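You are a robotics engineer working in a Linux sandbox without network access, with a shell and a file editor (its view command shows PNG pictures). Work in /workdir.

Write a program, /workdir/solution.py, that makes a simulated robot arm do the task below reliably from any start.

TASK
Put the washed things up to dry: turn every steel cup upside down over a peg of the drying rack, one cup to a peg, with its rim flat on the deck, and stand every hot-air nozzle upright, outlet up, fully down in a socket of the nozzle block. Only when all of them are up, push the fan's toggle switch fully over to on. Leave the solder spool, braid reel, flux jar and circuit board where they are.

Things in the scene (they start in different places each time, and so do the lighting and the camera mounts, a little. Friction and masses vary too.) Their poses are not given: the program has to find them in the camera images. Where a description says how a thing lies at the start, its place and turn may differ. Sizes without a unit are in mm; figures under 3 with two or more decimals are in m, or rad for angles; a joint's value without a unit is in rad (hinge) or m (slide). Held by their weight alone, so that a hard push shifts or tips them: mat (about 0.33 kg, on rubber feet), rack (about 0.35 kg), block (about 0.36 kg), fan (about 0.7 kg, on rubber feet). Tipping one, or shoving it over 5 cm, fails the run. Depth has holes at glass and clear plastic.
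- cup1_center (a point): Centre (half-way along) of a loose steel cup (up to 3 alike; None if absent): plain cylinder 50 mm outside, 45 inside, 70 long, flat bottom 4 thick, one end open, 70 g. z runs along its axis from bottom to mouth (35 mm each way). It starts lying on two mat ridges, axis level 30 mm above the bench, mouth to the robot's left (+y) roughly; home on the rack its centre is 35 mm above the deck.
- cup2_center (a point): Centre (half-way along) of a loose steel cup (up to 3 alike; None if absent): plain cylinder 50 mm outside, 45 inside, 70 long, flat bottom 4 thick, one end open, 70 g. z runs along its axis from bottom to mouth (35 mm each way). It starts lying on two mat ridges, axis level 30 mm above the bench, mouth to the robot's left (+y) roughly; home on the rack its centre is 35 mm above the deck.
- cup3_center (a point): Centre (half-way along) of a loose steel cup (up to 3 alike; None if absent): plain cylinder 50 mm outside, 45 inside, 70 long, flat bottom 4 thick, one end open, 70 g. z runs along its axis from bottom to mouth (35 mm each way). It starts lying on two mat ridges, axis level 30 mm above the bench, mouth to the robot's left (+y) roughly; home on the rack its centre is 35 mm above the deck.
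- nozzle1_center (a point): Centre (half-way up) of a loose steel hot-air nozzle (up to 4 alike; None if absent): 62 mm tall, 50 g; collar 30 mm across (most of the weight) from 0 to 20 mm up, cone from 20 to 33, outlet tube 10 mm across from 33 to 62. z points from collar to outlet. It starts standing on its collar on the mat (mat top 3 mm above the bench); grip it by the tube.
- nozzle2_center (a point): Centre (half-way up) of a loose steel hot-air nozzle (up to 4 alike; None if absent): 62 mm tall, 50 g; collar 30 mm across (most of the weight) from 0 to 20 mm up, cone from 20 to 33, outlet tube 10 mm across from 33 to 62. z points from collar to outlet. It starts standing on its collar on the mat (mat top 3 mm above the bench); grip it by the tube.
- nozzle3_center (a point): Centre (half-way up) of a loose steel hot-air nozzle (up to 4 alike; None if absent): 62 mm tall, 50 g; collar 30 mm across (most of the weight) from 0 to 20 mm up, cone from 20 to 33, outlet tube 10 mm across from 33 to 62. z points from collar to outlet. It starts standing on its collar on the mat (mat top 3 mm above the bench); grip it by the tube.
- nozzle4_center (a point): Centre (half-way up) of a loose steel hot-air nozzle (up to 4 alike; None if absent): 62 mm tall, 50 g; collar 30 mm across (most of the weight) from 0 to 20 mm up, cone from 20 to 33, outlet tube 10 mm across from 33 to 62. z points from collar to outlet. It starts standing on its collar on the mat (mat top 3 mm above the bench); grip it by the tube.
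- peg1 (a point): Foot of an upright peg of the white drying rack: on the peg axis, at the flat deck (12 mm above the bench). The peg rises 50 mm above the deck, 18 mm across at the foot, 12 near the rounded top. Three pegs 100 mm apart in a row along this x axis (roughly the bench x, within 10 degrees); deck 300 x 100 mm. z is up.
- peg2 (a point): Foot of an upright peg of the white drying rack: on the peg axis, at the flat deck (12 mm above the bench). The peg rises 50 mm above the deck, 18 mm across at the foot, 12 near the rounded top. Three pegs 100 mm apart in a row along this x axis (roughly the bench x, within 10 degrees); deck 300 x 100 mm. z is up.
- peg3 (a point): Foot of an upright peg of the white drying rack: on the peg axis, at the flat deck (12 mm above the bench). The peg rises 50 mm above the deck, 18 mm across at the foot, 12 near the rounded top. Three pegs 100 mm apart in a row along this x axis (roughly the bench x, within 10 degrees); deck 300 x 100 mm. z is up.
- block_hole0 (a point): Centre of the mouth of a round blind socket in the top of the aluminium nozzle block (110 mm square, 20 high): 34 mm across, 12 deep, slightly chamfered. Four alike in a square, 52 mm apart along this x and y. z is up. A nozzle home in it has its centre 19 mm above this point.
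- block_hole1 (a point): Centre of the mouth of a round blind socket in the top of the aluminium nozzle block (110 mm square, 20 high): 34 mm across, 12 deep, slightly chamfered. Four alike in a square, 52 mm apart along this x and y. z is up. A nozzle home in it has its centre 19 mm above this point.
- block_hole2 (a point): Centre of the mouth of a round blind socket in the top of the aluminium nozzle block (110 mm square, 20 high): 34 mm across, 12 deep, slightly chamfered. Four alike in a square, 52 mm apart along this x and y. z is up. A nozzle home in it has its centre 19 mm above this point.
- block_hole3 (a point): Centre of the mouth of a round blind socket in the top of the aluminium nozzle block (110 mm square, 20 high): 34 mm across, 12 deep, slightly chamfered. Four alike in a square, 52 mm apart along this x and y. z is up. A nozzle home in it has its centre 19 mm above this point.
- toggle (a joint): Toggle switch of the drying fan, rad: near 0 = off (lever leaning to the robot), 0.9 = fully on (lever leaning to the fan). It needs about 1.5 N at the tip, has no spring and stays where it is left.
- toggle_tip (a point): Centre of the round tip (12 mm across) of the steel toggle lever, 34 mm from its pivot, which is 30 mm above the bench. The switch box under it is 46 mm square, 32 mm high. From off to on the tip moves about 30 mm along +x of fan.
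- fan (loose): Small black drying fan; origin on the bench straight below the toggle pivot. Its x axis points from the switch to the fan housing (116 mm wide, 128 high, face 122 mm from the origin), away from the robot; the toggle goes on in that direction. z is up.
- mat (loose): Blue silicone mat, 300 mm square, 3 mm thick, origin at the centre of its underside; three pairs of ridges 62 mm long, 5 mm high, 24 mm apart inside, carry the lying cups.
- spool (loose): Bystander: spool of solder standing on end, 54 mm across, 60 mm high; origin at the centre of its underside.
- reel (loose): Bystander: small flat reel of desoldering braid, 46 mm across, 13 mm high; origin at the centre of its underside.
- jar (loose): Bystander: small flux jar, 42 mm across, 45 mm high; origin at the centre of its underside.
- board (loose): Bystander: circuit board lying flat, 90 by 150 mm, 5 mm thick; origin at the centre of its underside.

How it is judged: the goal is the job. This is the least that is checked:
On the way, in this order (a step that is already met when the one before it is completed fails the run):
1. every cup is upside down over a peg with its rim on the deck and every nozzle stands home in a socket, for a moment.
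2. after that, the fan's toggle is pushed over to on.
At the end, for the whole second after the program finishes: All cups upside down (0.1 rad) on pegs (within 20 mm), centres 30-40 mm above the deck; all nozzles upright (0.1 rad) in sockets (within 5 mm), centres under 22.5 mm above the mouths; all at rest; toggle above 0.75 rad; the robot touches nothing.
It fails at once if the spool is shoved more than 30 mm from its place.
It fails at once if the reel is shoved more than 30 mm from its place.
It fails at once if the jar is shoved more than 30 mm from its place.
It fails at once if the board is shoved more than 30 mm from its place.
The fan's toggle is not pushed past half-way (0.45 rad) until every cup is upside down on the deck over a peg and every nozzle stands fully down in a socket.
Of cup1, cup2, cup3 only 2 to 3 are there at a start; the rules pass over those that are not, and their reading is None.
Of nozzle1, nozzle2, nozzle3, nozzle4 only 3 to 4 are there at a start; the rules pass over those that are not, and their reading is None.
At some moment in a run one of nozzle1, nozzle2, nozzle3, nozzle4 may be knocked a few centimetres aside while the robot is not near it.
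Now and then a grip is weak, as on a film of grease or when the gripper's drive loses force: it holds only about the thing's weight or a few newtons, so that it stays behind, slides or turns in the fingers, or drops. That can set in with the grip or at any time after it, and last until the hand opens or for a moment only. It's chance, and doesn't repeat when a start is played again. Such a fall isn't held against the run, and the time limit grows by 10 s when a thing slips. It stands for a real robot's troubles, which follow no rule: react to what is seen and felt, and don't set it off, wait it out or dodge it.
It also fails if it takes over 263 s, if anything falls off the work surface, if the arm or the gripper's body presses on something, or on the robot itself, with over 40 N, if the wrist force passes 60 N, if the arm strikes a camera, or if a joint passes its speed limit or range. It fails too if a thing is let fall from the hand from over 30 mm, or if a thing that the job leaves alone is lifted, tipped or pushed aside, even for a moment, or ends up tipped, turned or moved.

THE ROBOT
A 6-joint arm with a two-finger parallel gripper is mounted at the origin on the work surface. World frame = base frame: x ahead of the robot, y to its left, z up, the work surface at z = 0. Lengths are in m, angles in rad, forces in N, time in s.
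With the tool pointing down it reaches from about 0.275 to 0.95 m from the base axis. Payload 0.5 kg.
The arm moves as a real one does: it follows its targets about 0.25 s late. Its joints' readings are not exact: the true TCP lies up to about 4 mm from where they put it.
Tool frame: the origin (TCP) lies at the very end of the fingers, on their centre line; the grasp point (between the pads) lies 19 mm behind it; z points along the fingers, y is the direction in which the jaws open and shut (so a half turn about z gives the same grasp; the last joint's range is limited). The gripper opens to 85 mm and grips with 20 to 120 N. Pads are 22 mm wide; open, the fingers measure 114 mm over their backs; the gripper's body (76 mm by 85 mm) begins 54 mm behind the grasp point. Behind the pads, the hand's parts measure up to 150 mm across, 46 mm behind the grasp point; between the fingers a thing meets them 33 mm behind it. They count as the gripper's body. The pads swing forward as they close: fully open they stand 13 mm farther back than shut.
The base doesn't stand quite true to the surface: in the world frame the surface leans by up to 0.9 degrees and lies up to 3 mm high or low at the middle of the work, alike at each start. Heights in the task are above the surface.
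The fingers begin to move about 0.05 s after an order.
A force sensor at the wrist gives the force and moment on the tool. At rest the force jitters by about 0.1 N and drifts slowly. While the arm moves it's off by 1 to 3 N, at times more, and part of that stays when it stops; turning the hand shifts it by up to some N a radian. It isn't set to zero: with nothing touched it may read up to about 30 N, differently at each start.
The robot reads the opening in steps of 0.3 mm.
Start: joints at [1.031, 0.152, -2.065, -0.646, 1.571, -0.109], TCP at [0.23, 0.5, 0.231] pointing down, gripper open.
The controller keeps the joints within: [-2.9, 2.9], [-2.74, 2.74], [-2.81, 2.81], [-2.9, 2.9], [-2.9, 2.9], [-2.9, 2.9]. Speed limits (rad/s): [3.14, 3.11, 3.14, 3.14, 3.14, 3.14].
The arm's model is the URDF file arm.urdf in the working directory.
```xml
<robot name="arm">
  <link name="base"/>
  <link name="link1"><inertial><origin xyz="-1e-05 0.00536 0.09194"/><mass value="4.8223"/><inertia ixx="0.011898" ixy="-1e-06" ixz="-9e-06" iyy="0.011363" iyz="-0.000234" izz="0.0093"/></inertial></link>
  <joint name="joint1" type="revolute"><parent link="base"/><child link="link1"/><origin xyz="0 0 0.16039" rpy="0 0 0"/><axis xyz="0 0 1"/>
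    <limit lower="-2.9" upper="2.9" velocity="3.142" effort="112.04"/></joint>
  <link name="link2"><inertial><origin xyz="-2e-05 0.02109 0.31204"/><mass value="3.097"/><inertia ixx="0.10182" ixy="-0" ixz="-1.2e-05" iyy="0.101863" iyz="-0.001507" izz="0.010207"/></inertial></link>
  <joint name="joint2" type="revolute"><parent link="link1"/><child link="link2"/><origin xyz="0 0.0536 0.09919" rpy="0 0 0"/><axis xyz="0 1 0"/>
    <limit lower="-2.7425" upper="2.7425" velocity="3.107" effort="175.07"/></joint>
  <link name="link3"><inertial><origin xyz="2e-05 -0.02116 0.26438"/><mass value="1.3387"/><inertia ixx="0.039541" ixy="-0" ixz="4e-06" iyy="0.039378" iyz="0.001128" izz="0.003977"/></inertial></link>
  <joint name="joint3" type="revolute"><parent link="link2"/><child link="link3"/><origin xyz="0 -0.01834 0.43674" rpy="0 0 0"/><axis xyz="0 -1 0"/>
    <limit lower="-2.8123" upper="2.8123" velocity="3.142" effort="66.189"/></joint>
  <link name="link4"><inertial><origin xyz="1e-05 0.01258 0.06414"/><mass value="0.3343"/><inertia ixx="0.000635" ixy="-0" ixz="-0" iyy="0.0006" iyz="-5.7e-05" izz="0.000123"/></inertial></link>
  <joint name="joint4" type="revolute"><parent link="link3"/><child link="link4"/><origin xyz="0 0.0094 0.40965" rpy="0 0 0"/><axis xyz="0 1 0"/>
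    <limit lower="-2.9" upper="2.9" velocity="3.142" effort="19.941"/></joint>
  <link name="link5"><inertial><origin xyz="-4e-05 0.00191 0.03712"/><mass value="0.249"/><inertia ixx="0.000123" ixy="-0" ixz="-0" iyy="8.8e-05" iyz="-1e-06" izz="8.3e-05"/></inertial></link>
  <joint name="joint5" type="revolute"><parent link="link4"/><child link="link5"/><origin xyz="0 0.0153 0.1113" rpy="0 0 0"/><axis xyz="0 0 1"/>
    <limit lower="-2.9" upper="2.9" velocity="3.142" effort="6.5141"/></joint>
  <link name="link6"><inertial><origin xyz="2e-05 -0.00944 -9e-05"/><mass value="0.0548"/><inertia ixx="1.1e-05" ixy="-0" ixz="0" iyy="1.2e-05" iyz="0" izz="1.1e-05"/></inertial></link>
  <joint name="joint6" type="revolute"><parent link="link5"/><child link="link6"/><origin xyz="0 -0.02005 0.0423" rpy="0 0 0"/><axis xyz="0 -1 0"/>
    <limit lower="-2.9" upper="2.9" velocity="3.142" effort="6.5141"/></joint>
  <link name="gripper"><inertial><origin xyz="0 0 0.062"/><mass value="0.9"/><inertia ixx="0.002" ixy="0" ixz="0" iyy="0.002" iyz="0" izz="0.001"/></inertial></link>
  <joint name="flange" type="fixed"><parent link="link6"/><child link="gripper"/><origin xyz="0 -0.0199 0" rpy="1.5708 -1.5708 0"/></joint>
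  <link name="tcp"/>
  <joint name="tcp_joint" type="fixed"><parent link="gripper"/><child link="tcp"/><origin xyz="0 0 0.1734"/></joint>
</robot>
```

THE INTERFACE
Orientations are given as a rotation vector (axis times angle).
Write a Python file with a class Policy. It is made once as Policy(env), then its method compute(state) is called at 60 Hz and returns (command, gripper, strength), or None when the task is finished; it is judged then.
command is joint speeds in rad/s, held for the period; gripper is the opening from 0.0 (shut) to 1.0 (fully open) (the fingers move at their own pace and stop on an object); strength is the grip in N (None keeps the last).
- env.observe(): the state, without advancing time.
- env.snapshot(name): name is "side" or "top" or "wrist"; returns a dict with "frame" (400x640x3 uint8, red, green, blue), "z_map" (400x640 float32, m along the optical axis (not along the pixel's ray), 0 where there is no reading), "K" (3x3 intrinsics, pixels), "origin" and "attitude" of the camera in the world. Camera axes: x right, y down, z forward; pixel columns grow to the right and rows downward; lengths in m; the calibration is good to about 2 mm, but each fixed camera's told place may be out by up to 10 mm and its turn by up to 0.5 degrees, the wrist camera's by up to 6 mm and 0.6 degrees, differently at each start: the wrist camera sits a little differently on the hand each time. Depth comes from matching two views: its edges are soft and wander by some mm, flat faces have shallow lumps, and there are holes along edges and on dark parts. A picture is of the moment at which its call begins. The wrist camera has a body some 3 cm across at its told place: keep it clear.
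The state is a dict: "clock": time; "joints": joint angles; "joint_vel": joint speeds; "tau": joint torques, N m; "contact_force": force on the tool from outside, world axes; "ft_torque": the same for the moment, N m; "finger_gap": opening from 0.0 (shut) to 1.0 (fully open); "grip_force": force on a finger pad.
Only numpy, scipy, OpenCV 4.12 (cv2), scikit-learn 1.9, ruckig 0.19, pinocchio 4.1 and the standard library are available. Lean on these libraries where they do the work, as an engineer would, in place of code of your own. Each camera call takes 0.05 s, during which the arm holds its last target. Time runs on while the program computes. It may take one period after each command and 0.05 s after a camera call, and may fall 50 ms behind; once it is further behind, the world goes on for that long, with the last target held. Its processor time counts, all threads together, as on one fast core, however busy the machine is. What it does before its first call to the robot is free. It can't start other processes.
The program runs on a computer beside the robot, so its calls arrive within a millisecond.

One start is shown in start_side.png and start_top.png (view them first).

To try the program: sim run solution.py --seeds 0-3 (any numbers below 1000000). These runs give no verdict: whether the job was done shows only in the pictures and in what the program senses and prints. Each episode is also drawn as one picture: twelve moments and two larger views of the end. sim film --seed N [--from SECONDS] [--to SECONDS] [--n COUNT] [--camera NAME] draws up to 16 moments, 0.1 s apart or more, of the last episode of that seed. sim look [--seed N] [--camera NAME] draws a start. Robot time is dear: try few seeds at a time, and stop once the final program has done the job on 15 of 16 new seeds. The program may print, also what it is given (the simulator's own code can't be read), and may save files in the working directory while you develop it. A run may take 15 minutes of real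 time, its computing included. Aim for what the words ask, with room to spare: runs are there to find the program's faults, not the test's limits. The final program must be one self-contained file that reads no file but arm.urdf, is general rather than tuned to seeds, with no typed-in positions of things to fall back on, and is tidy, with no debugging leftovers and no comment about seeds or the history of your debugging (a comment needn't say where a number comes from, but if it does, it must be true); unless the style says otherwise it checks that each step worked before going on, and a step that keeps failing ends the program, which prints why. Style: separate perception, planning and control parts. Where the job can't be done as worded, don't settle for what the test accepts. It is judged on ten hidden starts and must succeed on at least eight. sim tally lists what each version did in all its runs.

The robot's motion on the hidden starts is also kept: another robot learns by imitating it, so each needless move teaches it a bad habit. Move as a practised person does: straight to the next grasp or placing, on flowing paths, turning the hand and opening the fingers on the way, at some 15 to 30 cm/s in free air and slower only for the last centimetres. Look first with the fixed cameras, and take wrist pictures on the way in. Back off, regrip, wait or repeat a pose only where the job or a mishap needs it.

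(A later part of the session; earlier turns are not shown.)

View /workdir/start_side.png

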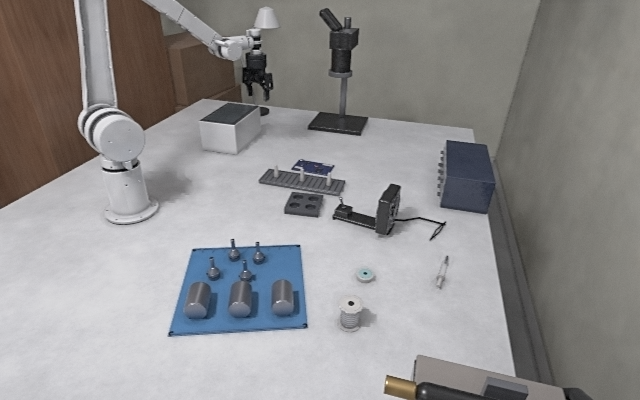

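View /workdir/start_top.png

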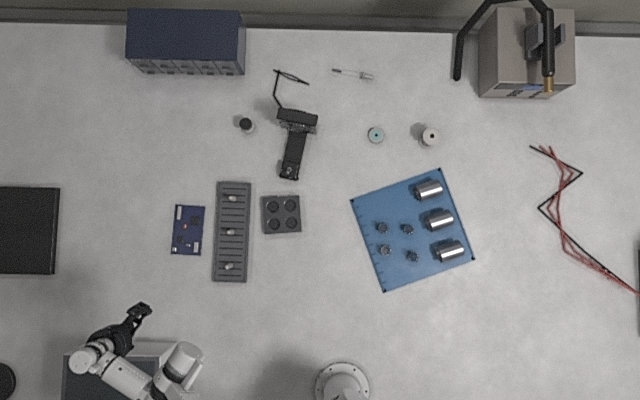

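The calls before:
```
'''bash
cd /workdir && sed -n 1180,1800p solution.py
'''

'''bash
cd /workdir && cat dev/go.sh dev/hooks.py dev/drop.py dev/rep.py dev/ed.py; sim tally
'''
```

```text
        across = norm((end - start)[:2])
        if across < 0.012 and not run_in and np.abs(q_goal - q_start).max() < 0.3:
            return Route(self.kinematics, q_start, q_goal)
        bend = min(0.035, 0.3 * across + 0.002)
        for height in np.arange(min(start[2] + rise, end[2] + drop) + bend, 0.32, 0.01):
            over_end = np.r_[end[:2], max(height, end[2] + drop + bend)]
            over_start = np.r_[start[:2], max(height, start[2] + rise + bend * (rise > 0))]
            corners = [over_start, over_end] if over_start[2] > start[2] else [over_end]
            route = Route(self.kinematics, q_start, q_goal, [*self._past_base(start, corners), *run_in],
                          rise, 0.0 if run_in else drop, steady)
            if all(obstacles.headroom(points) > 0.014 for points in route.sweep(body, rise + bend, steady + bend)):
                return route
        raise Mishap("no clear way over the bench")

    @staticmethod
    def _past_base(start, corners):
        """The corners, with one more if the straight way would pass too near the robot's base."""
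        a, b = (corners[0] if len(corners) > 1 else start), corners[-1]
        leg = (b - a)[:2]
        share = -a[:2] @ leg / max(leg @ leg, 1e-9)
        nearest = a + share * (b - a)
        if 0.2 < share < 0.8 and norm(nearest[:2]) < 0.30:
            return corners[:-1] + [np.r_[unit(nearest[:2]) * 0.34, nearest[2]], b]
        return corners

    def viewpoint(self, item, q_now):
        """Joints from which the wrist camera sees a thing slantwise, and so sees one of its ends."""
        pose = self.scene.world(item)
        axis = axis_of(pose)
        lying = abs(axis[2]) < 0.7
        headings = np.arctan2(axis[1], axis[0]) + np.array([-1, 1]) * np.pi / 2 if lying else self.HEADINGS[::2]
        obstacles, options = Obstacles(self.scene), []
        for heading in headings:
            for side in (-1, 1):
                attitude = tool_attitude(heading)
                tool = pin.SE3(attitude, pose.translation - attitude @ [0.045, 0.105 * side + 0.01, 0.095])
                cost, q, _ = self._rate(tool, q_now, (MAX_GAP,), 0.0, obstacles)
                far = norm(tool.translation - self.kinematics.pose(q_now).translation)
                options.append((cost + 4 * far, q))
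        q = min(options, key=lambda option: option[0])[1]
        if q is None:
            raise Mishap(f"the {item.kind.name} is out of the wrist camera's reach")
        return q

    def lookout(self, q_now, place, turn):
        """Joints that hold the hand high and to one side of a place, for the top camera's sake."""
        azimuth = np.arctan2(place[1], place[0]) + turn
        heading = azimuth - np.clip(q_now[5], -1.6, 1.6)
        return self.kinematics.joints(pin.SE3(tool_attitude(heading), yawed(azimuth) @ [0.40, 0.0, 0.20]))

    @staticmethod
    def push(fan):
        """The shut fingers' last pose at the toggle, and the points by which they reach it.

        They scoop upwards, since the ball rises at first: pressed level or from above,
        it would stick to the pads and the whole fan would slide.
        """
        off, on = toggle_tip(0.0), toggle_tip(TOGGLE_ON)
        way = np.array([off + [-0.018, 0.0, -0.014], off + [-0.005, 0.0, -0.014],
                        off + [0.013, 0.0, -0.003], on + [0.0025, 0.0, -0.004]])
        *run_in, end = placed(fan, way - (BALL_RADIUS + PAD_HALF_WIDTH) * EX)
        return pin.SE3(fan.rotation @ tool_attitude(0.0), end), run_in


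# ======================================================================================
# Control
# ======================================================================================

class Arm:
    """Follows a route, blending in corrections of its goal, and keeps the latest readings."""
    MAX_JOINT_SPEED = 2.4

    def __init__(self, kinematics, state):
        self.kinematics = kinematics
        self.target = np.array(state["joints"], dtype=float)
        self.opening, self.strength = MAX_GAP, CUP.strength
        self.route, self.rest, self.resting_since = None, self.target, 0.0
        self.ahead = 0.0
        self.forces = deque(maxlen=180)
        self.generator = ruckig.Ruckig(7)
        self.trajectory = ruckig.Trajectory(7)
        # The generator's axes: time along the route, shift of the goal, turn of the goal.
        self.motion = ruckig.InputParameter(7)
        self.motion.synchronization = ruckig.Synchronization.No
        self.motion.max_velocity = [1.0] + [0.12] * 3 + [0.6] * 3
        self.motion.max_acceleration = [5.0] + [0.6] * 3 + [3.0] * 3
        self.motion.max_jerk = [50.0] + [6.0] * 3 + [30.0] * 3
        self.read(state)

    def read(self, state):
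        self.clock = state["clock"]
        self.joints = np.array(state["joints"], dtype=float)
        self.speeds = np.array(state["joint_vel"])
        self.tcp = self.kinematics.pose(self.joints)
        self.gap = state["finger_gap"] * MAX_GAP
        self.squeeze = state["grip_force"]
        self.forces.append(np.array(state["contact_force"]))

    def follow(self, route, gate=0.0):
        """Set out from rest, to wait `gate` before the end until told to go on."""
        self.route, self.goal, self.start, self.start_time = route, route.goal, self.tcp, self.clock
        self.motion.current_position = self.motion.current_velocity = [0.0] * 7
        self.motion.current_acceleration = [0.0] * 7
        self.motion.target_position = [route.time_before_end(gate)] + [0.0] * 6
        self.resting_since = None
        self.wrist = np.zeros(2)

    def _go_to(self, time):
        self.motion.target_position = [time, *self.motion.target_position[1:]]
        self.resting_since = None

    def go_on(self, gate=0.0):
        self._go_to(self.route.time_before_end(gate))

    def aim(self, goal):
        self.goal, nominal = goal, self.route.goal
        self.motion.target_position = [self.motion.target_position[0],
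                                       *(goal.translation - nominal.translation),
                                       *pin.log3(goal.rotation @ nominal.rotation.T)]
        self.resting_since = None

    def stop(self):
        """Brake along the route; close to its end there is no room for that."""
        if self.route is None or self.rested():
            return
        if self.to_go() < 0.09:
            self.stop_dead()
        else:
            self._go_to(min(self.motion.current_position[0] + 0.15 * self.motion.current_velocity[0],
                            self.motion.target_position[0]))

    def stop_dead(self):
        """Take back the lead that the targets have on the arm."""
        self.route, self.rest, self.resting_since = None, self.joints.copy(), self.clock

    def rested(self, seconds=0.0):
        """Whether the targets have been standing for so long."""
        return self.resting_since is not None and self.clock - self.resting_since >= seconds

    def corrected(self, within):
        """Whether the targets have taken up the latest correction."""
        return norm(np.subtract(self.motion.target_position, self.motion.current_position)[1:4]) < within

    def to_go(self):
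        return norm(self.goal.translation - self.tcp.translation)

    def off_line(self):
        """Level distance to the goal."""
        return norm((self.goal.translation - self.tcp.translation)[:2])

    def risen(self):
        return self.tcp.translation[2] - self.start.translation[2]

    def jolt(self):
        """Change of the force within the last half second; drift and offset drop out of it."""
        recent = np.array(self.forces)[-30:]
        return recent[-2:].mean(axis=0) - recent[:8].mean(axis=0)

    def struck(self, limit):
        """Whether the force has just jumped, other than back to its usual reading."""
        if self.route is None or self.clock < self.start_time + 0.4:
            return False
        return norm(self.jolt()) > limit and norm(self.forces[-1] - np.median(self.forces, axis=0)) > limit

    def command(self):
        if self.route is None:
            wanted = self.rest
        else:
            extra = min(self.ahead, DT / 2)
            self.ahead -= extra
            self.generator.calculate(self.motion, self.trajectory)
            position, self.motion.current_velocity, self.motion.current_acceleration = (
                self.trajectory.at_time(min(DT + extra, self.trajectory.duration)))
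            self.motion.current_position = position
            if self.trajectory.duration <= DT + extra and self.resting_since is None:
                self.resting_since = self.clock
            pose = self.route.pose(min(position[0], self.route.duration))
            pose = pin.SE3(pin.exp3(np.array(position[4:])) @ pose.rotation, pose.translation + position[1:4])
            wanted = self.kinematics.joints_near(pose, self.target).copy()
            if norm((pose.translation - self.goal.translation)[:2]) < 0.02:
                # On the way down the elbow hardly moves, and sticks short of its target.
                stuck = np.clip(self.joints[2] + 0.12 * self.speeds[2] - wanted[2], -0.004, 0.004)
                self.wrist += (self.kinematics.wrist_offset(wanted, stuck) - self.wrist) / 3
            wanted[3:5] += self.wrist
        limit = self.kinematics.limit + 0.09
        speed = (np.clip(wanted, -limit, limit) - self.target) / DT
        speed /= max(1.0, np.abs(speed).max() / self.MAX_JOINT_SPEED)
        self.target = self.target + speed * DT
        return speed, self.opening / MAX_GAP, self.strength


class Slip(Exception):
    """The grip on the carried thing has just gone weak."""


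class Job:
    """The steps of the task. Each is a generator that yields once per control period."""
    TRIES = 7
    COLLISION, TOUCH, WEAK_GRIP = 16.0, 4.5, 6.0

    def __init__(self, env, arm):
        self.env, self.arm = env, arm
        self.carrying = None      # the item in the hand
        self.hold = None          # its pose in the tool frame
        self.held_gap = 0.0
        self.firm = False         # the grip on it is being watched for going weak
        self.unchecked = None     # the item just let go in its berth
        self.searched = None      # the lost item that has been looked for under the hand

    def run(self):
        self._survey()
        troubled, failed_pushes = False, 0
        while True:
            item = self.planner.next_item(self.arm.tcp) if self.scene.loose() else None
            try:
                if troubled:
                    yield from self._recover()
                    troubled = False
                elif item is None:
                    yield from self._switch_on()
                    return
                else:
                    yield from self._put_up(item)
            except Mishap as mishap:
                self._report(mishap)
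                troubled = True
                if item is None:
                    failed_pushes += 1
                else:
                    item.failures += 1
                if failed_pushes >= 3 or item and item.failures >= self.TRIES:
                    raise GiveUp(f"a step keeps failing: {mishap}") from None

    def _report(self, trouble):
        print(f"{self.arm.clock:.1f} s: {trouble}")

    # ---- waiting and looking ----

    def _survey(self):
        arm = self.arm
        top, shot = self.env.snapshot("top"), self.env.snapshot("wrist")
        self.camera = WristCamera(shot, arm.tcp)
        view = self.camera.view(shot, arm.tcp, arm.gap)
        self.scene = Scene(TopCamera(top), view.bench_height())
        self.planner = Planner(arm.kinematics, self.scene)
        self._measure(self.scene.rack, view)

    def _until(self, done, guarded=True):
        """Go on until done(), watching for a collision and for trouble with what is carried."""
        arm, deadline = self.arm, self.arm.clock + 15.0
        while not done():
            if self.carrying and arm.gap < self.held_gap - 0.002:
                item, self.carrying = self.carrying, None
                item.pose, item.fix = self.scene.to_map(arm.tcp * self.hold), Fix.LOST
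                arm.opening = item.kind.open_gap
                arm.stop()
                raise Mishap(f"the {item.kind.name} slipped from the hand")
            if self.carrying and self.firm and arm.squeeze < self.WEAK_GRIP:
                self.firm = False
                raise Slip
            if guarded and arm.struck(self.COLLISION):
                arm.stop_dead()
                yield from self._move_straight(0.015 * EZ)
                raise Mishap("the hand ran into something")
            if arm.clock > deadline:
                raise Mishap("a move did not end")
            yield

    def _wait(self, seconds):
        end = self.arm.clock + seconds
        yield from self._until(lambda: self.arm.clock >= end, guarded=False)

    def _halt(self):
        self.arm.stop()
        yield from self._until(self.arm.rested, guarded=False)

    def _look(self):
        """A wrist picture. The targets run ahead before and after, to even out the pause it makes."""
        self.arm.ahead += 1.5 * DT
        yield from self._wait(2.5 * DT)
        shot = self.env.snapshot("wrist")
        self.arm.ahead += 1.5 * DT
        return self.camera.view(shot, camera_pose(shot) * self.camera.told_mount.inverse(), self.arm.gap)

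    def _sees(self, points):
        return self.camera.sees(points, self.arm.tcp, self.arm.gap)

    def _review(self, lost=None):
        hand = placed(self.arm.tcp, hand_points(MAX_GAP))
        return self.scene.review(self.env.snapshot("top"), hand, lost)

    def _measure(self, fixture, view, target=None):
        """Measure the rack or the block. target: the berth over which a thing hangs."""
        scene = self.scene
        berths = [item.home for item in scene.items] + [target]
        covered = [scene.centre(berth) for berth in berths if berth and berth.fixture is fixture]
        find = view.rack if fixture is scene.rack else view.block
        scene.note_fixture(fixture, find(scene.world(fixture), covered))

    def _look_in_passing(self):
        """Measure the rack and the block, if they come into view and have not been measured."""
        arm, scene = self.arm, self.scene
        peg = PEGS[0] + [[-0.02, -0.02, 0.0], [0.02, 0.02, 0.0], [0.0, 0.0, PEG_HEIGHT]]
        for fixture, marks in ((scene.rack, peg), (scene.block, SOCKETS)):
            if fixture.measured is None:
                marks = placed(scene.world(fixture), marks)
                yield from self._until(lambda: self._sees(marks) or arm.to_go() < 0.25)
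                if self._sees(marks):
                    self._measure(fixture, (yield from self._look()))

    # ---- moves ----

    def _set_out(self, q_goal, gap, drop, end_speed, gate=0.0, creep=0.0, towards=None, run_in=()):
        """Start on a route that first rises clear of whatever the hand is down among."""
        arm = self.arm
        obstacles = Obstacles(self.scene, without=self.carrying)
        body = hand_points(gap)
        if self.carrying:
            body = np.vstack([body, placed(self.hold, self.carrying.kind.skin[::3])])
        here = placed(arm.kinematics.pose(arm.target), np.vstack([body, hand_points(round(arm.gap, 3))]))
        headroom = obstacles.headroom(here)
        rise = np.clip(-headroom, 0.020 if self.carrying and headroom < 0.015 else 0.0, 0.06)
        if towards is not None:
            obstacles = Obstacles(self.scene, without=towards)
        route = self.planner.route(arm.target, q_goal, body, obstacles, rise, drop, run_in)
        arm.follow(route.paced(end_speed, creep), gate)

    def _move_straight(self, step, speed=0.1):
        """A short move; one that leads down ends on touching anything."""
        arm = self.arm
        q = arm.kinematics.joints_near(shifted(arm.kinematics.pose(arm.target), step), arm.target, 10)
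        arm.follow(Route(arm.kinematics, arm.target, q).paced(speed, creep=0.03))
        yield from self._until(lambda: arm.rested(0.15) or step[2] < 0 and arm.jolt()[2] > self.TOUCH,
                               guarded=False)
        if not arm.rested(0.15):
            arm.stop_dead()

    def _depart(self, gap):
        """While the hand leaves a thing it has put up, check on it; then set the fingers."""
        arm, scene, item = self.arm, self.scene, self.unchecked
        if item is not None:
            yield from self._until(lambda: arm.risen() > 0.022 or arm.rested(0.3))
            view = yield from self._look()
            self.unchecked = None
            self._measure(item.home.fixture, view)
            pose = view.item(item.kind, axis_pose(scene.centre(item.home), -EZ), 0.012)
            if pose is None or not scene.is_home(pose, item.home):
                item.home, item.fix = None, Fix.SIGHTED
                raise Mishap(f"the {item.kind.name} is not fully home")
            yield from self._until(lambda: arm.risen() > 0.04 or arm.off_line() < 0.1 or arm.rested())
        arm.opening = gap

    # ---- picking ----

    def _put_up(self, item):
        if item.fix is Fix.LOST:
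            yield from self._search(item)
        if item.fix is Fix.SIGHTED:
            yield from self._inspect(item)
        if item.home is None:
            yield from self._pick(item)
            yield from self._carry(item)

    def _pick(self, item):
        arm, kind = self.arm, item.kind
        grip = self.planner.grip(item, arm.target)
        item.blocked = grip is None
        if item.blocked:
            raise Mishap(f"no grip on the {kind.name} is clear")
        gate = kind.gate if grip.gap == kind.open_gap and not item.failures else 0.035
        self._set_out(grip.joints, grip.gap, drop=0.035, end_speed=0.045, gate=gate, towards=item)
        yield from self._depart(grip.gap)
        yield from self._look_in_passing()
        pose = yield from self._home_in(item, grip)
        yield from self._until(lambda: arm.to_go() < 0.003 or arm.rested(0.3))
        arm.opening, arm.strength, closing = 0.0, kind.strength, arm.clock
        yield from self._until(lambda: arm.squeeze > 0.6 * kind.strength or arm.clock > closing + 0.5,
                               guarded=False)
        if abs(arm.gap - kind.grip_width) > 0.004:
            item.fix, arm.opening = Fix.SIGHTED, grip.gap
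            raise Mishap(f"the fingers missed the {kind.name}")
        self.carrying, self.hold, self.firm = item, arm.tcp.inverse() * pose, False
        self.held_gap = min(arm.gap, kind.grip_width - 0.001)

    def _home_in(self, item, grip):
        """Correct the grip from wrist pictures taken on the way in; returns the thing's pose."""
        arm, scene, kind = self.arm, self.scene, item.kind
        pose, attitude, seen = scene.world(item), grip.tool.rotation, False
        arm.aim(self.planner.grip_pose(kind, pose, attitude, grip.raised))
        for within in (0.15, 0.06):
            marks = placed(pose, np.outer([-0.02, 0.02], EZ)) + 0.015 * EZ
            yield from self._until(lambda: arm.to_go() < within and self._sees(marks) or arm.rested(0.2))
            close = arm.to_go() < 0.075
            found = (yield from self._look()).item(kind, pose, 0.012 if seen else 0.06)
            if found is None:
                continue
            attitude = turn_onto(axis_of(pose), axis_of(found)) @ attitude
            tool = self.planner.grip_pose(kind, found, attitude, grip.raised)
            if norm(found.translation - pose.translation) > MOVED:
                scene.note_item(item, found)
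                floor = found.translation[2] - kind.reach_below(axis_of(found))
                if not Obstacles(scene, without=item).margin(placed(tool, hand_points(grip.gap)), floor):
                    raise Mishap(f"the {kind.name} has moved")
            pose, seen = found, True
            arm.aim(tool)
            yield from self._until(lambda: arm.corrected(0.008))
            arm.go_on()
            if close:
                break
        if not seen:
            item.fix = Fix.LOST
            raise Mishap(f"the {kind.name} is not where it was")
        scene.note_item(item, pose)
        return pose

    # ---- carrying and placing ----

    def _carry(self, item):
        arm, kind = self.arm, item.kind
        yield from self._until(arm.rested, guarded=False)
        placing = self._set_out_with(item)
        yield from self._check_lift(item)
        for _ in range(self.TRIES):
            try:
                if (yield from self._bring(kind, placing)):
                    yield from self._let_go(item, placing)
                    return
            except Slip:
                self._report(f"the grip on the {kind.name} has gone weak")
                yield from self._halt()
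                self._check_hold((yield from self._look()), wide=True)
            placing = self._set_out_with(item)
        raise Mishap(f"the {kind.name} cannot be put in its place")

    def _set_out_with(self, item):
        """Start carrying a thing to its place; a weakly held one is lowered slowly."""
        arm, kind = self.arm, item.kind
        placing = self.planner.placing(item, self.hold, arm.target, Obstacles(self.scene, item))
        if placing is None:
            raise Mishap(f"there is no clear way to put the {kind.name} down")
        self._set_out(placing.joints, kind.grip_width, drop=kind.entry, end_speed=0.03, gate=kind.creep + 0.012,
                      creep=kind.creep if arm.squeeze > self.WEAK_GRIP else 0.045)
        return placing

    def _check_hold(self, view, wide=False):
        """Measure the thing in the hand; returns how far its lower end has moved there."""
        kind = self.carrying.kind
        hold = view.held(kind, self.hold, (0.0, -0.4, 0.4, -0.8, 0.8) if wide else (0.0,))
        if hold is None and wide:
            raise Mishap(f"the {kind.name} cannot be made out in the hand")
        if hold is None:
            return np.inf
        end = kind.half_length * EZ
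        moved, self.hold = norm(placed(hold, end) - placed(self.hold, end)), hold
        return moved

    def _check_lift(self, item):
        """Feel and see whether the thing comes up with the hand; if not, leave it where it lay."""
        arm, kind = self.arm, item.kind

        def weak():
            return arm.squeeze < 0.4 * kind.strength

        yield from self._until(lambda: arm.risen() > 0.004 or weak(), guarded=False)
        if not weak() and self._check_hold((yield from self._look())) < 0.006 and not weak():
            return
        self.carrying, gripped_at = None, arm.start.translation
        arm.stop_dead()
        if arm.risen() > 0.004:
            yield from self._wait(0.3)
            pose = self.scene.world(item)
            found = (yield from self._look()).item(kind, pose, 0.012)
            stayed = found is not None and norm(found.translation - pose.translation) < 0.004
            if arm.gap > self.held_gap - 0.002 and not stayed:
                yield from self._move_straight(gripped_at - arm.kinematics.pose(arm.target).translation, 0.04)
        arm.opening = kind.tight_gap
        yield from self._wait(0.4)
        raise Mishap(f"the grip on the {kind.name} does not hold")

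    def _bring(self, kind, placing):
        """Bring the held thing down in its place, by sight and then by feel. False if it is not there."""
        arm = self.arm
        self.firm = arm.squeeze > self.WEAK_GRIP
        yield from self._until(lambda: arm.to_go() < kind.entry + 0.055 or arm.rested(0.2))
        view = yield from self._look()
        if self._check_hold(view) > 0.008:
            self._report(f"the {kind.name} has shifted in the hand")
            yield from self._halt()
            self._check_hold((yield from self._look()), wide=True)
            return False
        target = placing.target
        if placing.berth:
            self._measure(placing.berth.fixture, view, placing.berth if kind is CUP else None)
            target = axis_pose(self.scene.centre(placing.berth), -EZ)
        arm.aim(shifted(self.planner.placing_pose(self.hold, arm.goal.rotation, target), -0.0015 * EZ))
        arm.go_on(kind.creep + 0.002)
        yield from self._until(lambda: arm.rested(0.5) or arm.to_go() < kind.creep + 0.03 and
                               arm.off_line() < kind.play / 4 + 0.2 * (arm.to_go() - kind.creep))
        arm.go_on()
        yield from self._until(lambda: arm.rested(0.3) or arm.jolt()[2] > self.TOUCH)
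        if not arm.rested(0.3):
            arm.stop_dead()
        if arm.to_go() < 0.006:
            return True
        self._report(f"the {kind.name} stopped short of its place")
        yield from self._move_straight(0.014 * EZ)
        return False

    def _let_go(self, item, placing):
        arm = self.arm
        self.carrying, arm.opening = None, placing.gap
        if placing.berth:
            self.scene.settle(item, placing.berth)
            self.unchecked = item
        else:
            self.scene.note_item(item, placing.target)
        yield
        self._review()
        yield from self._until(lambda: arm.gap > item.kind.grip_width + 0.008 and arm.rested(), guarded=False)

    # ---- the fan ----

    def _switch_on(self):
        arm, scene, planner = self.arm, self.scene, self.planner
        fan = scene.world(scene.fan)
        end, run_in = planner.push(fan)
        q = arm.kinematics.joints(end)
        if q is None:
            raise GiveUp("the toggle is out of reach")
        self._set_out(q, NOZZLE.open_gap, drop=0.02, end_speed=0.04, gate=0.055, creep=0.035, run_in=run_in)
        yield from self._depart(0.0)
        lid = placed(fan, np.array([[x, y, SWITCH_HEIGHT] for x in (-0.03, 0.03) for y in (-0.03, 0.03)]))
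        for within in (0.15, 0.07):
            yield from self._until(lambda: arm.to_go() < within and self._sees(lid) or arm.rested(0.2))
            toggle = (yield from self._look()).toggle(fan)
            if toggle is not None:
                break
        else:
            raise Mishap("the toggle is not in sight")
        fan = toggle[0]
        scene.note_fixture(scene.fan, fan)
        arm.aim(planner.push(fan)[0])
        arm.go_on()
        yield from self._until(lambda: arm.rested(0.25))
        yield from self._move_straight(fan.rotation @ [-0.018, 0.0, 0.045], 0.15)
        toggle = (yield from self._look()).toggle(fan)
        if toggle is not None:
            scene.note_fixture(scene.fan, toggle[0])
        if toggle is None or toggle[1] < TOGGLE_ON - 0.11:
            raise Mishap("the toggle is not fully over")

    # ---- after a mishap ----

    def _recover(self):
        """Stop, and put down whatever is still in the hand."""
        arm, item = self.arm, self.carrying
        self.carrying = None
        yield from self._halt()
        if item is not None:
            item.pose, item.fix = self.scene.to_map(arm.kinematics.pose(arm.target) * self.hold), Fix.LOST
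            skin = placed(item.pose, item.kind.skin)
            fall = np.min(skin[:, 2] - self.scene.top.floor[Grid.cells(skin)])
            if fall > 0.003:
                yield from self._move_straight(-fall * EZ, 0.03)
            arm.opening = item.kind.open_gap
            yield from self._wait(0.3)

    def _search(self, item):
        """Find a lost thing with the top camera.

        The arm may hide it, so it is next looked for under the hand, and only then is the arm moved aside.
        """
        arm, place = self.arm, self.scene.world(item).translation
        yield from self._wait(0.5)
        if self._review(lost=item):
            return
        if self.searched is not item:
            self.searched, item.fix = item, Fix.SIGHTED
            floor = self.scene.top.floor[Grid.cells(item.pose.translation)]
            item.pose = axis_pose([*item.pose.translation[:2], floor + item.kind.half_length], -EZ)
            return
        for turn in (0.7, -0.7):
            self._set_out(self.planner.lookout(arm.target, place, turn), MAX_GAP, 0.0, 0.2)
            yield from self._depart(item.kind.open_gap)
            yield from self._until(lambda: arm.rested(0.2))
            if self._review(lost=item):
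                return
        raise Mishap(f"the {item.kind.name} is nowhere to be seen")

    def _inspect(self, item):
        """Find out from close by how a thing lies. A lying cup must be seen from beyond one end."""
        arm, scene = self.arm, self.scene
        for _ in range(2):
            self._set_out(self.planner.viewpoint(item, arm.target), MAX_GAP, 0.0, 0.2)
            yield from self._depart(item.kind.open_gap)
            yield from self._until(lambda: arm.rested(0.1))
            view = yield from self._look()
            place = scene.world(item).translation
            points = scene.unexplained(view.around(place, 0.10, 40000), item)
            pose = yield from view.unknown_item(item.kind, points, place)
            if pose is None:
                item.fix = Fix.LOST
                raise Mishap(f"the wrist camera cannot make out the {item.kind.name}")
            scene.note_item(item, pose)
            if item.kind is NOZZLE or view.sees_an_end(pose):
                break
        self.searched = None
        for berth in scene.free_berths(item.kind):
            if scene.is_home(pose, berth):
                scene.settle(item, berth)


class Policy:
    def __init__(self, env):
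        self.env = env
        self.kinematics = Kinematics()
        self.arm = None

    def compute(self, state):
        if self.arm is None:
            self.arm = Arm(self.kinematics, state)
```

```text
#!/bin/bash
cd /workdir; cat solution.py dev/hooks.py $2 > dev/run.py; sim run dev/run.py --seeds $1


# ---- development logging ----
import pickle, time, os, traceback, inspect
np.set_printoptions(precision=4, suppress=True, linewidth=160)
LOG = dict(ticks=[], shots=[], notes=[])
NOW = [0.0]
def note(*a):
    LOG['notes'].append(f"{NOW[0]:6.2f} " + " ".join(str(x) for x in a))
_print = print
def print(*a):
    note('!!', *a); _print(*a)
def fmt(r):
    if isinstance(r, pin.SE3): return f"{(r.translation*1e3).round(1)} ax {axis_of(r).round(3)}"
    if isinstance(r, tuple): return " ".join(fmt(x) for x in r)
    if isinstance(r, Kind): return r.name
    if isinstance(r, Grip): return f"q {r.joints.round(2)} gap {r.gap} hold {fmt(r.hold)}"
    if isinstance(r, Route): return f"len {r.along[-1]:.3f} top {r.points[:,2].max():.3f}"
    if isinstance(r, (Berth, Item)): return type(r).__name__
    return str(r)
def wrap(cls, name, args=()):
    f = getattr(cls, name)
    def g(self, *a, **k):
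        t = time.process_time(); r = f(self, *a, **k)
        note(name, f"({(time.process_time()-t)*1e3:.0f}ms)", *[fmt(a[i]) for i in args], '->', fmt(r)); return r
    setattr(cls, name, g)
wrap(WristView, 'item', (0, 1)); wrap(WristView, 'held', (1,)); wrap(WristView, 'rack'); wrap(WristView, 'block'); wrap(WristView, 'toggle')
wrap(Planner, 'grip'); wrap(Planner, 'route', (4, 5)); wrap(Scene, 'review'); wrap(Scene, 'is_home', (0,)); wrap(Arm, 'stop_dead'); wrap(WristView, '_by_its_mouth'); wrap(Scene, 'note_item', (1,))
class Env:
    def __init__(s, env): s.env = env
    def observe(s): return s.env.observe()
    def snapshot(s, n):
        st = s.env.observe(); r = s.env.snapshot(n); LOG['shots'].append((n, st, r)); note('shot', len(LOG['shots']) - 1, n); return r
_Policy = Policy
class Policy(_Policy):
    def __init__(s, env): super().__init__(Env(env))
    def compute(s, st):
        NOW[0] = st['clock']
        try:
            if 'SABOTAGE' in globals() and s.arm is not None: SABOTAGE(s, st)
            r = super().compute(st)
        except Exception:
            _print(traceback.format_exc()); r = None
        if r is not None:
            LOG['ticks'].append((st, r, s.arm.target.copy()))
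        if r is None or (st['clock'] > LIMIT):
            o = LOG['shots'][0][2]['origin']
            for n in ('top', 'side'): LOG['shots'].append((n, st, s.env.env.snapshot(n)))
            name = '/workdir/data/run_%d_%d.pkl' % (round(o[0] * 1e4), round(o[1] * 1e4))
            for i, (n, st_, r) in enumerate(LOG['shots']):
                r = dict(r); r['frame'] = cv2.imencode('.jpg', r['frame'])[1]; r['z_map'] = cv2.imencode('.png', np.clip(r['z_map'] * 2e4, 0, 65535).round().astype(np.uint16))[1]
                pickle.dump((n, st_, r), open(name[:-4] + '_s%d' % i, 'wb'))
            LOG['shots'] = len(LOG['shots'])
            pickle.dump(LOG, open(name, 'wb')); open(name[:-3] + 'txt', 'w').write("\n".join(LOG['notes']) + "\n"); _print(name, 'at', round(st['clock'], 1))
            return None
        return r
LIMIT = 150

_P2 = Policy
class Policy(_P2):
    plan = None; until = -1
    def compute(s, st):
        r = super().compute(st)
        if r is None: return r
        job = s.steps.gi_frame.f_locals['self']
        if s.plan is None:
            rng = np.random.default_rng(int(LOG['shots'][0][2]['origin'][0] * 1e7) + SALT)
            s.plan = {'cup': [rng.uniform(.1, .85), rng.integers(2)], 'nozzle': [rng.uniform(.15, .7), rng.integers(3)]}
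        it = job.carrying
        if it is not None and it.kind.name in s.plan and s.arm.route is not None and hasattr(s.arm.route, 'duration'):
            f, k = s.plan[it.kind.name]
            if sum(i.home is not None and i.kind is it.kind for i in job.scene.items) >= k and s.arm.motion.current_position[0] > f * s.arm.route.duration and s.arm.risen() > .01 and s.arm.start_time > s.until + .01 and s.arm.opening == 0 and s.arm.route.along[-1] > .1 and s.arm.to_go() > .01:
                del s.plan[it.kind.name]; s.until = st['clock'] + .15; s.g = it.kind.grip_width + .003
                print(f"TEST DROP {it.kind.name} {st['clock']:.1f} at {s.arm.tcp.translation}")
        if st['clock'] < s.until: return r[0], s.g / MAX_GAP, r[2]
        return r
SALT = 0
import sys,re,glob,os,pickle,numpy as np
fs=sorted(glob.glob('data/run_*.txt'),key=os.path.getmtime)[-int(sys.argv[1]):]
num=lambda s:np.array([float(x) for x in s.split()])
for f in fs:
    T=open(f).read().splitlines();print(f);out=[]
    for a,b in zip(T,T[1:]):
        if 'is_home' in b and ' item ' in a:
            m=re.findall(r'\[([^\]]*)\]',a);out.append(a.split()[3][0]+str((num(m[2])-num(m[0])).round(1)))
    print('  home:',*out)
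    print('  toggle:',*[l.split('->')[1].replace('ax [0. 0. 1.]','')[:32] for l in T if ' toggle (' in l])
    for l in T:
        if l.endswith('None') and not re.search('note_item|stop_dead| rack ',l): print('  ',l[:100])
    L=pickle.load(open(f[:-3]+'pkl','rb'))['ticks'];held=False;ev=[]
    for st,r,_ in L:
        if r[1]>0 or st['finger_gap']<.03: held=False
        elif st['grip_force']>20: held=True
        elif held and st['grip_force']<10: held=False;ev.append(round(st['clock'],1))
    print('  weak at',ev)
def sub(f,a,b):
    s=open(f).read(); assert s.count(a)==1,(f,a,s.count(a)); open(f,'w').write(s.replace(a,b))
def between(f,a,b,new):
    s=open(f).read(); i=s.index(a); j=s.index(b,i); open(f,'w').write(s[:i]+new+s[j:])
H='dev/p1_head.py';P='dev/p2_perc.py';S='solution.py'
version 1, dev/grab.py: 8 runs, on seeds 0-7; peak wrist force 0 N, highest fall 0 mm, largest shift of a thing to be left alone 0 mm
version 2, dev/explore.py: 1 runs, on seeds 2; peak wrist force 1 N, highest fall 0 mm, largest shift of a thing to be left alone 0 mm
version 3, dev/run.py: 1 runs, on seeds 2; peak wrist force 5 N, highest fall 0 mm, largest shift of a thing to be left alone 1 mm
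version 4, dev/run.py: 1 runs, on seeds 2; peak wrist force 9 N, highest fall 0 mm, largest shift of a thing to be left alone 2 mm
version 5, dev/run.py: 1 runs, on seeds 2; peak wrist force 9 N, highest fall 0 mm, largest shift of a thing to be left alone 2 mm
version 6, dev/run.py: 1 runs, on seeds 2; peak wrist force 6 N, highest fall 0 mm, largest shift of a thing to be left alone 2 mm
version 7, dev/run.py: 4 runs, on seeds 10-13; peak wrist force 22 N, highest fall 8 mm, largest shift of a thing to be left alone 3 mm
version 8, dev/run.py: 4 runs, on seeds 10-13; peak wrist force 11 N, highest fall 0 mm, largest shift of a thing to be left alone 2 mm
version 9, dev/run.py: 4 runs, on seeds 20-23; peak wrist force 60 N, highest fall 56 mm, largest shift of a thing to be left alone 1 mm
version 10, dev/grab.py: 40 runs, on seeds 14-53; peak wrist force 0 N, highest fall 0 mm, largest shift of a thing to be left alone 0 mm
The program as it stands hasn't run.
```

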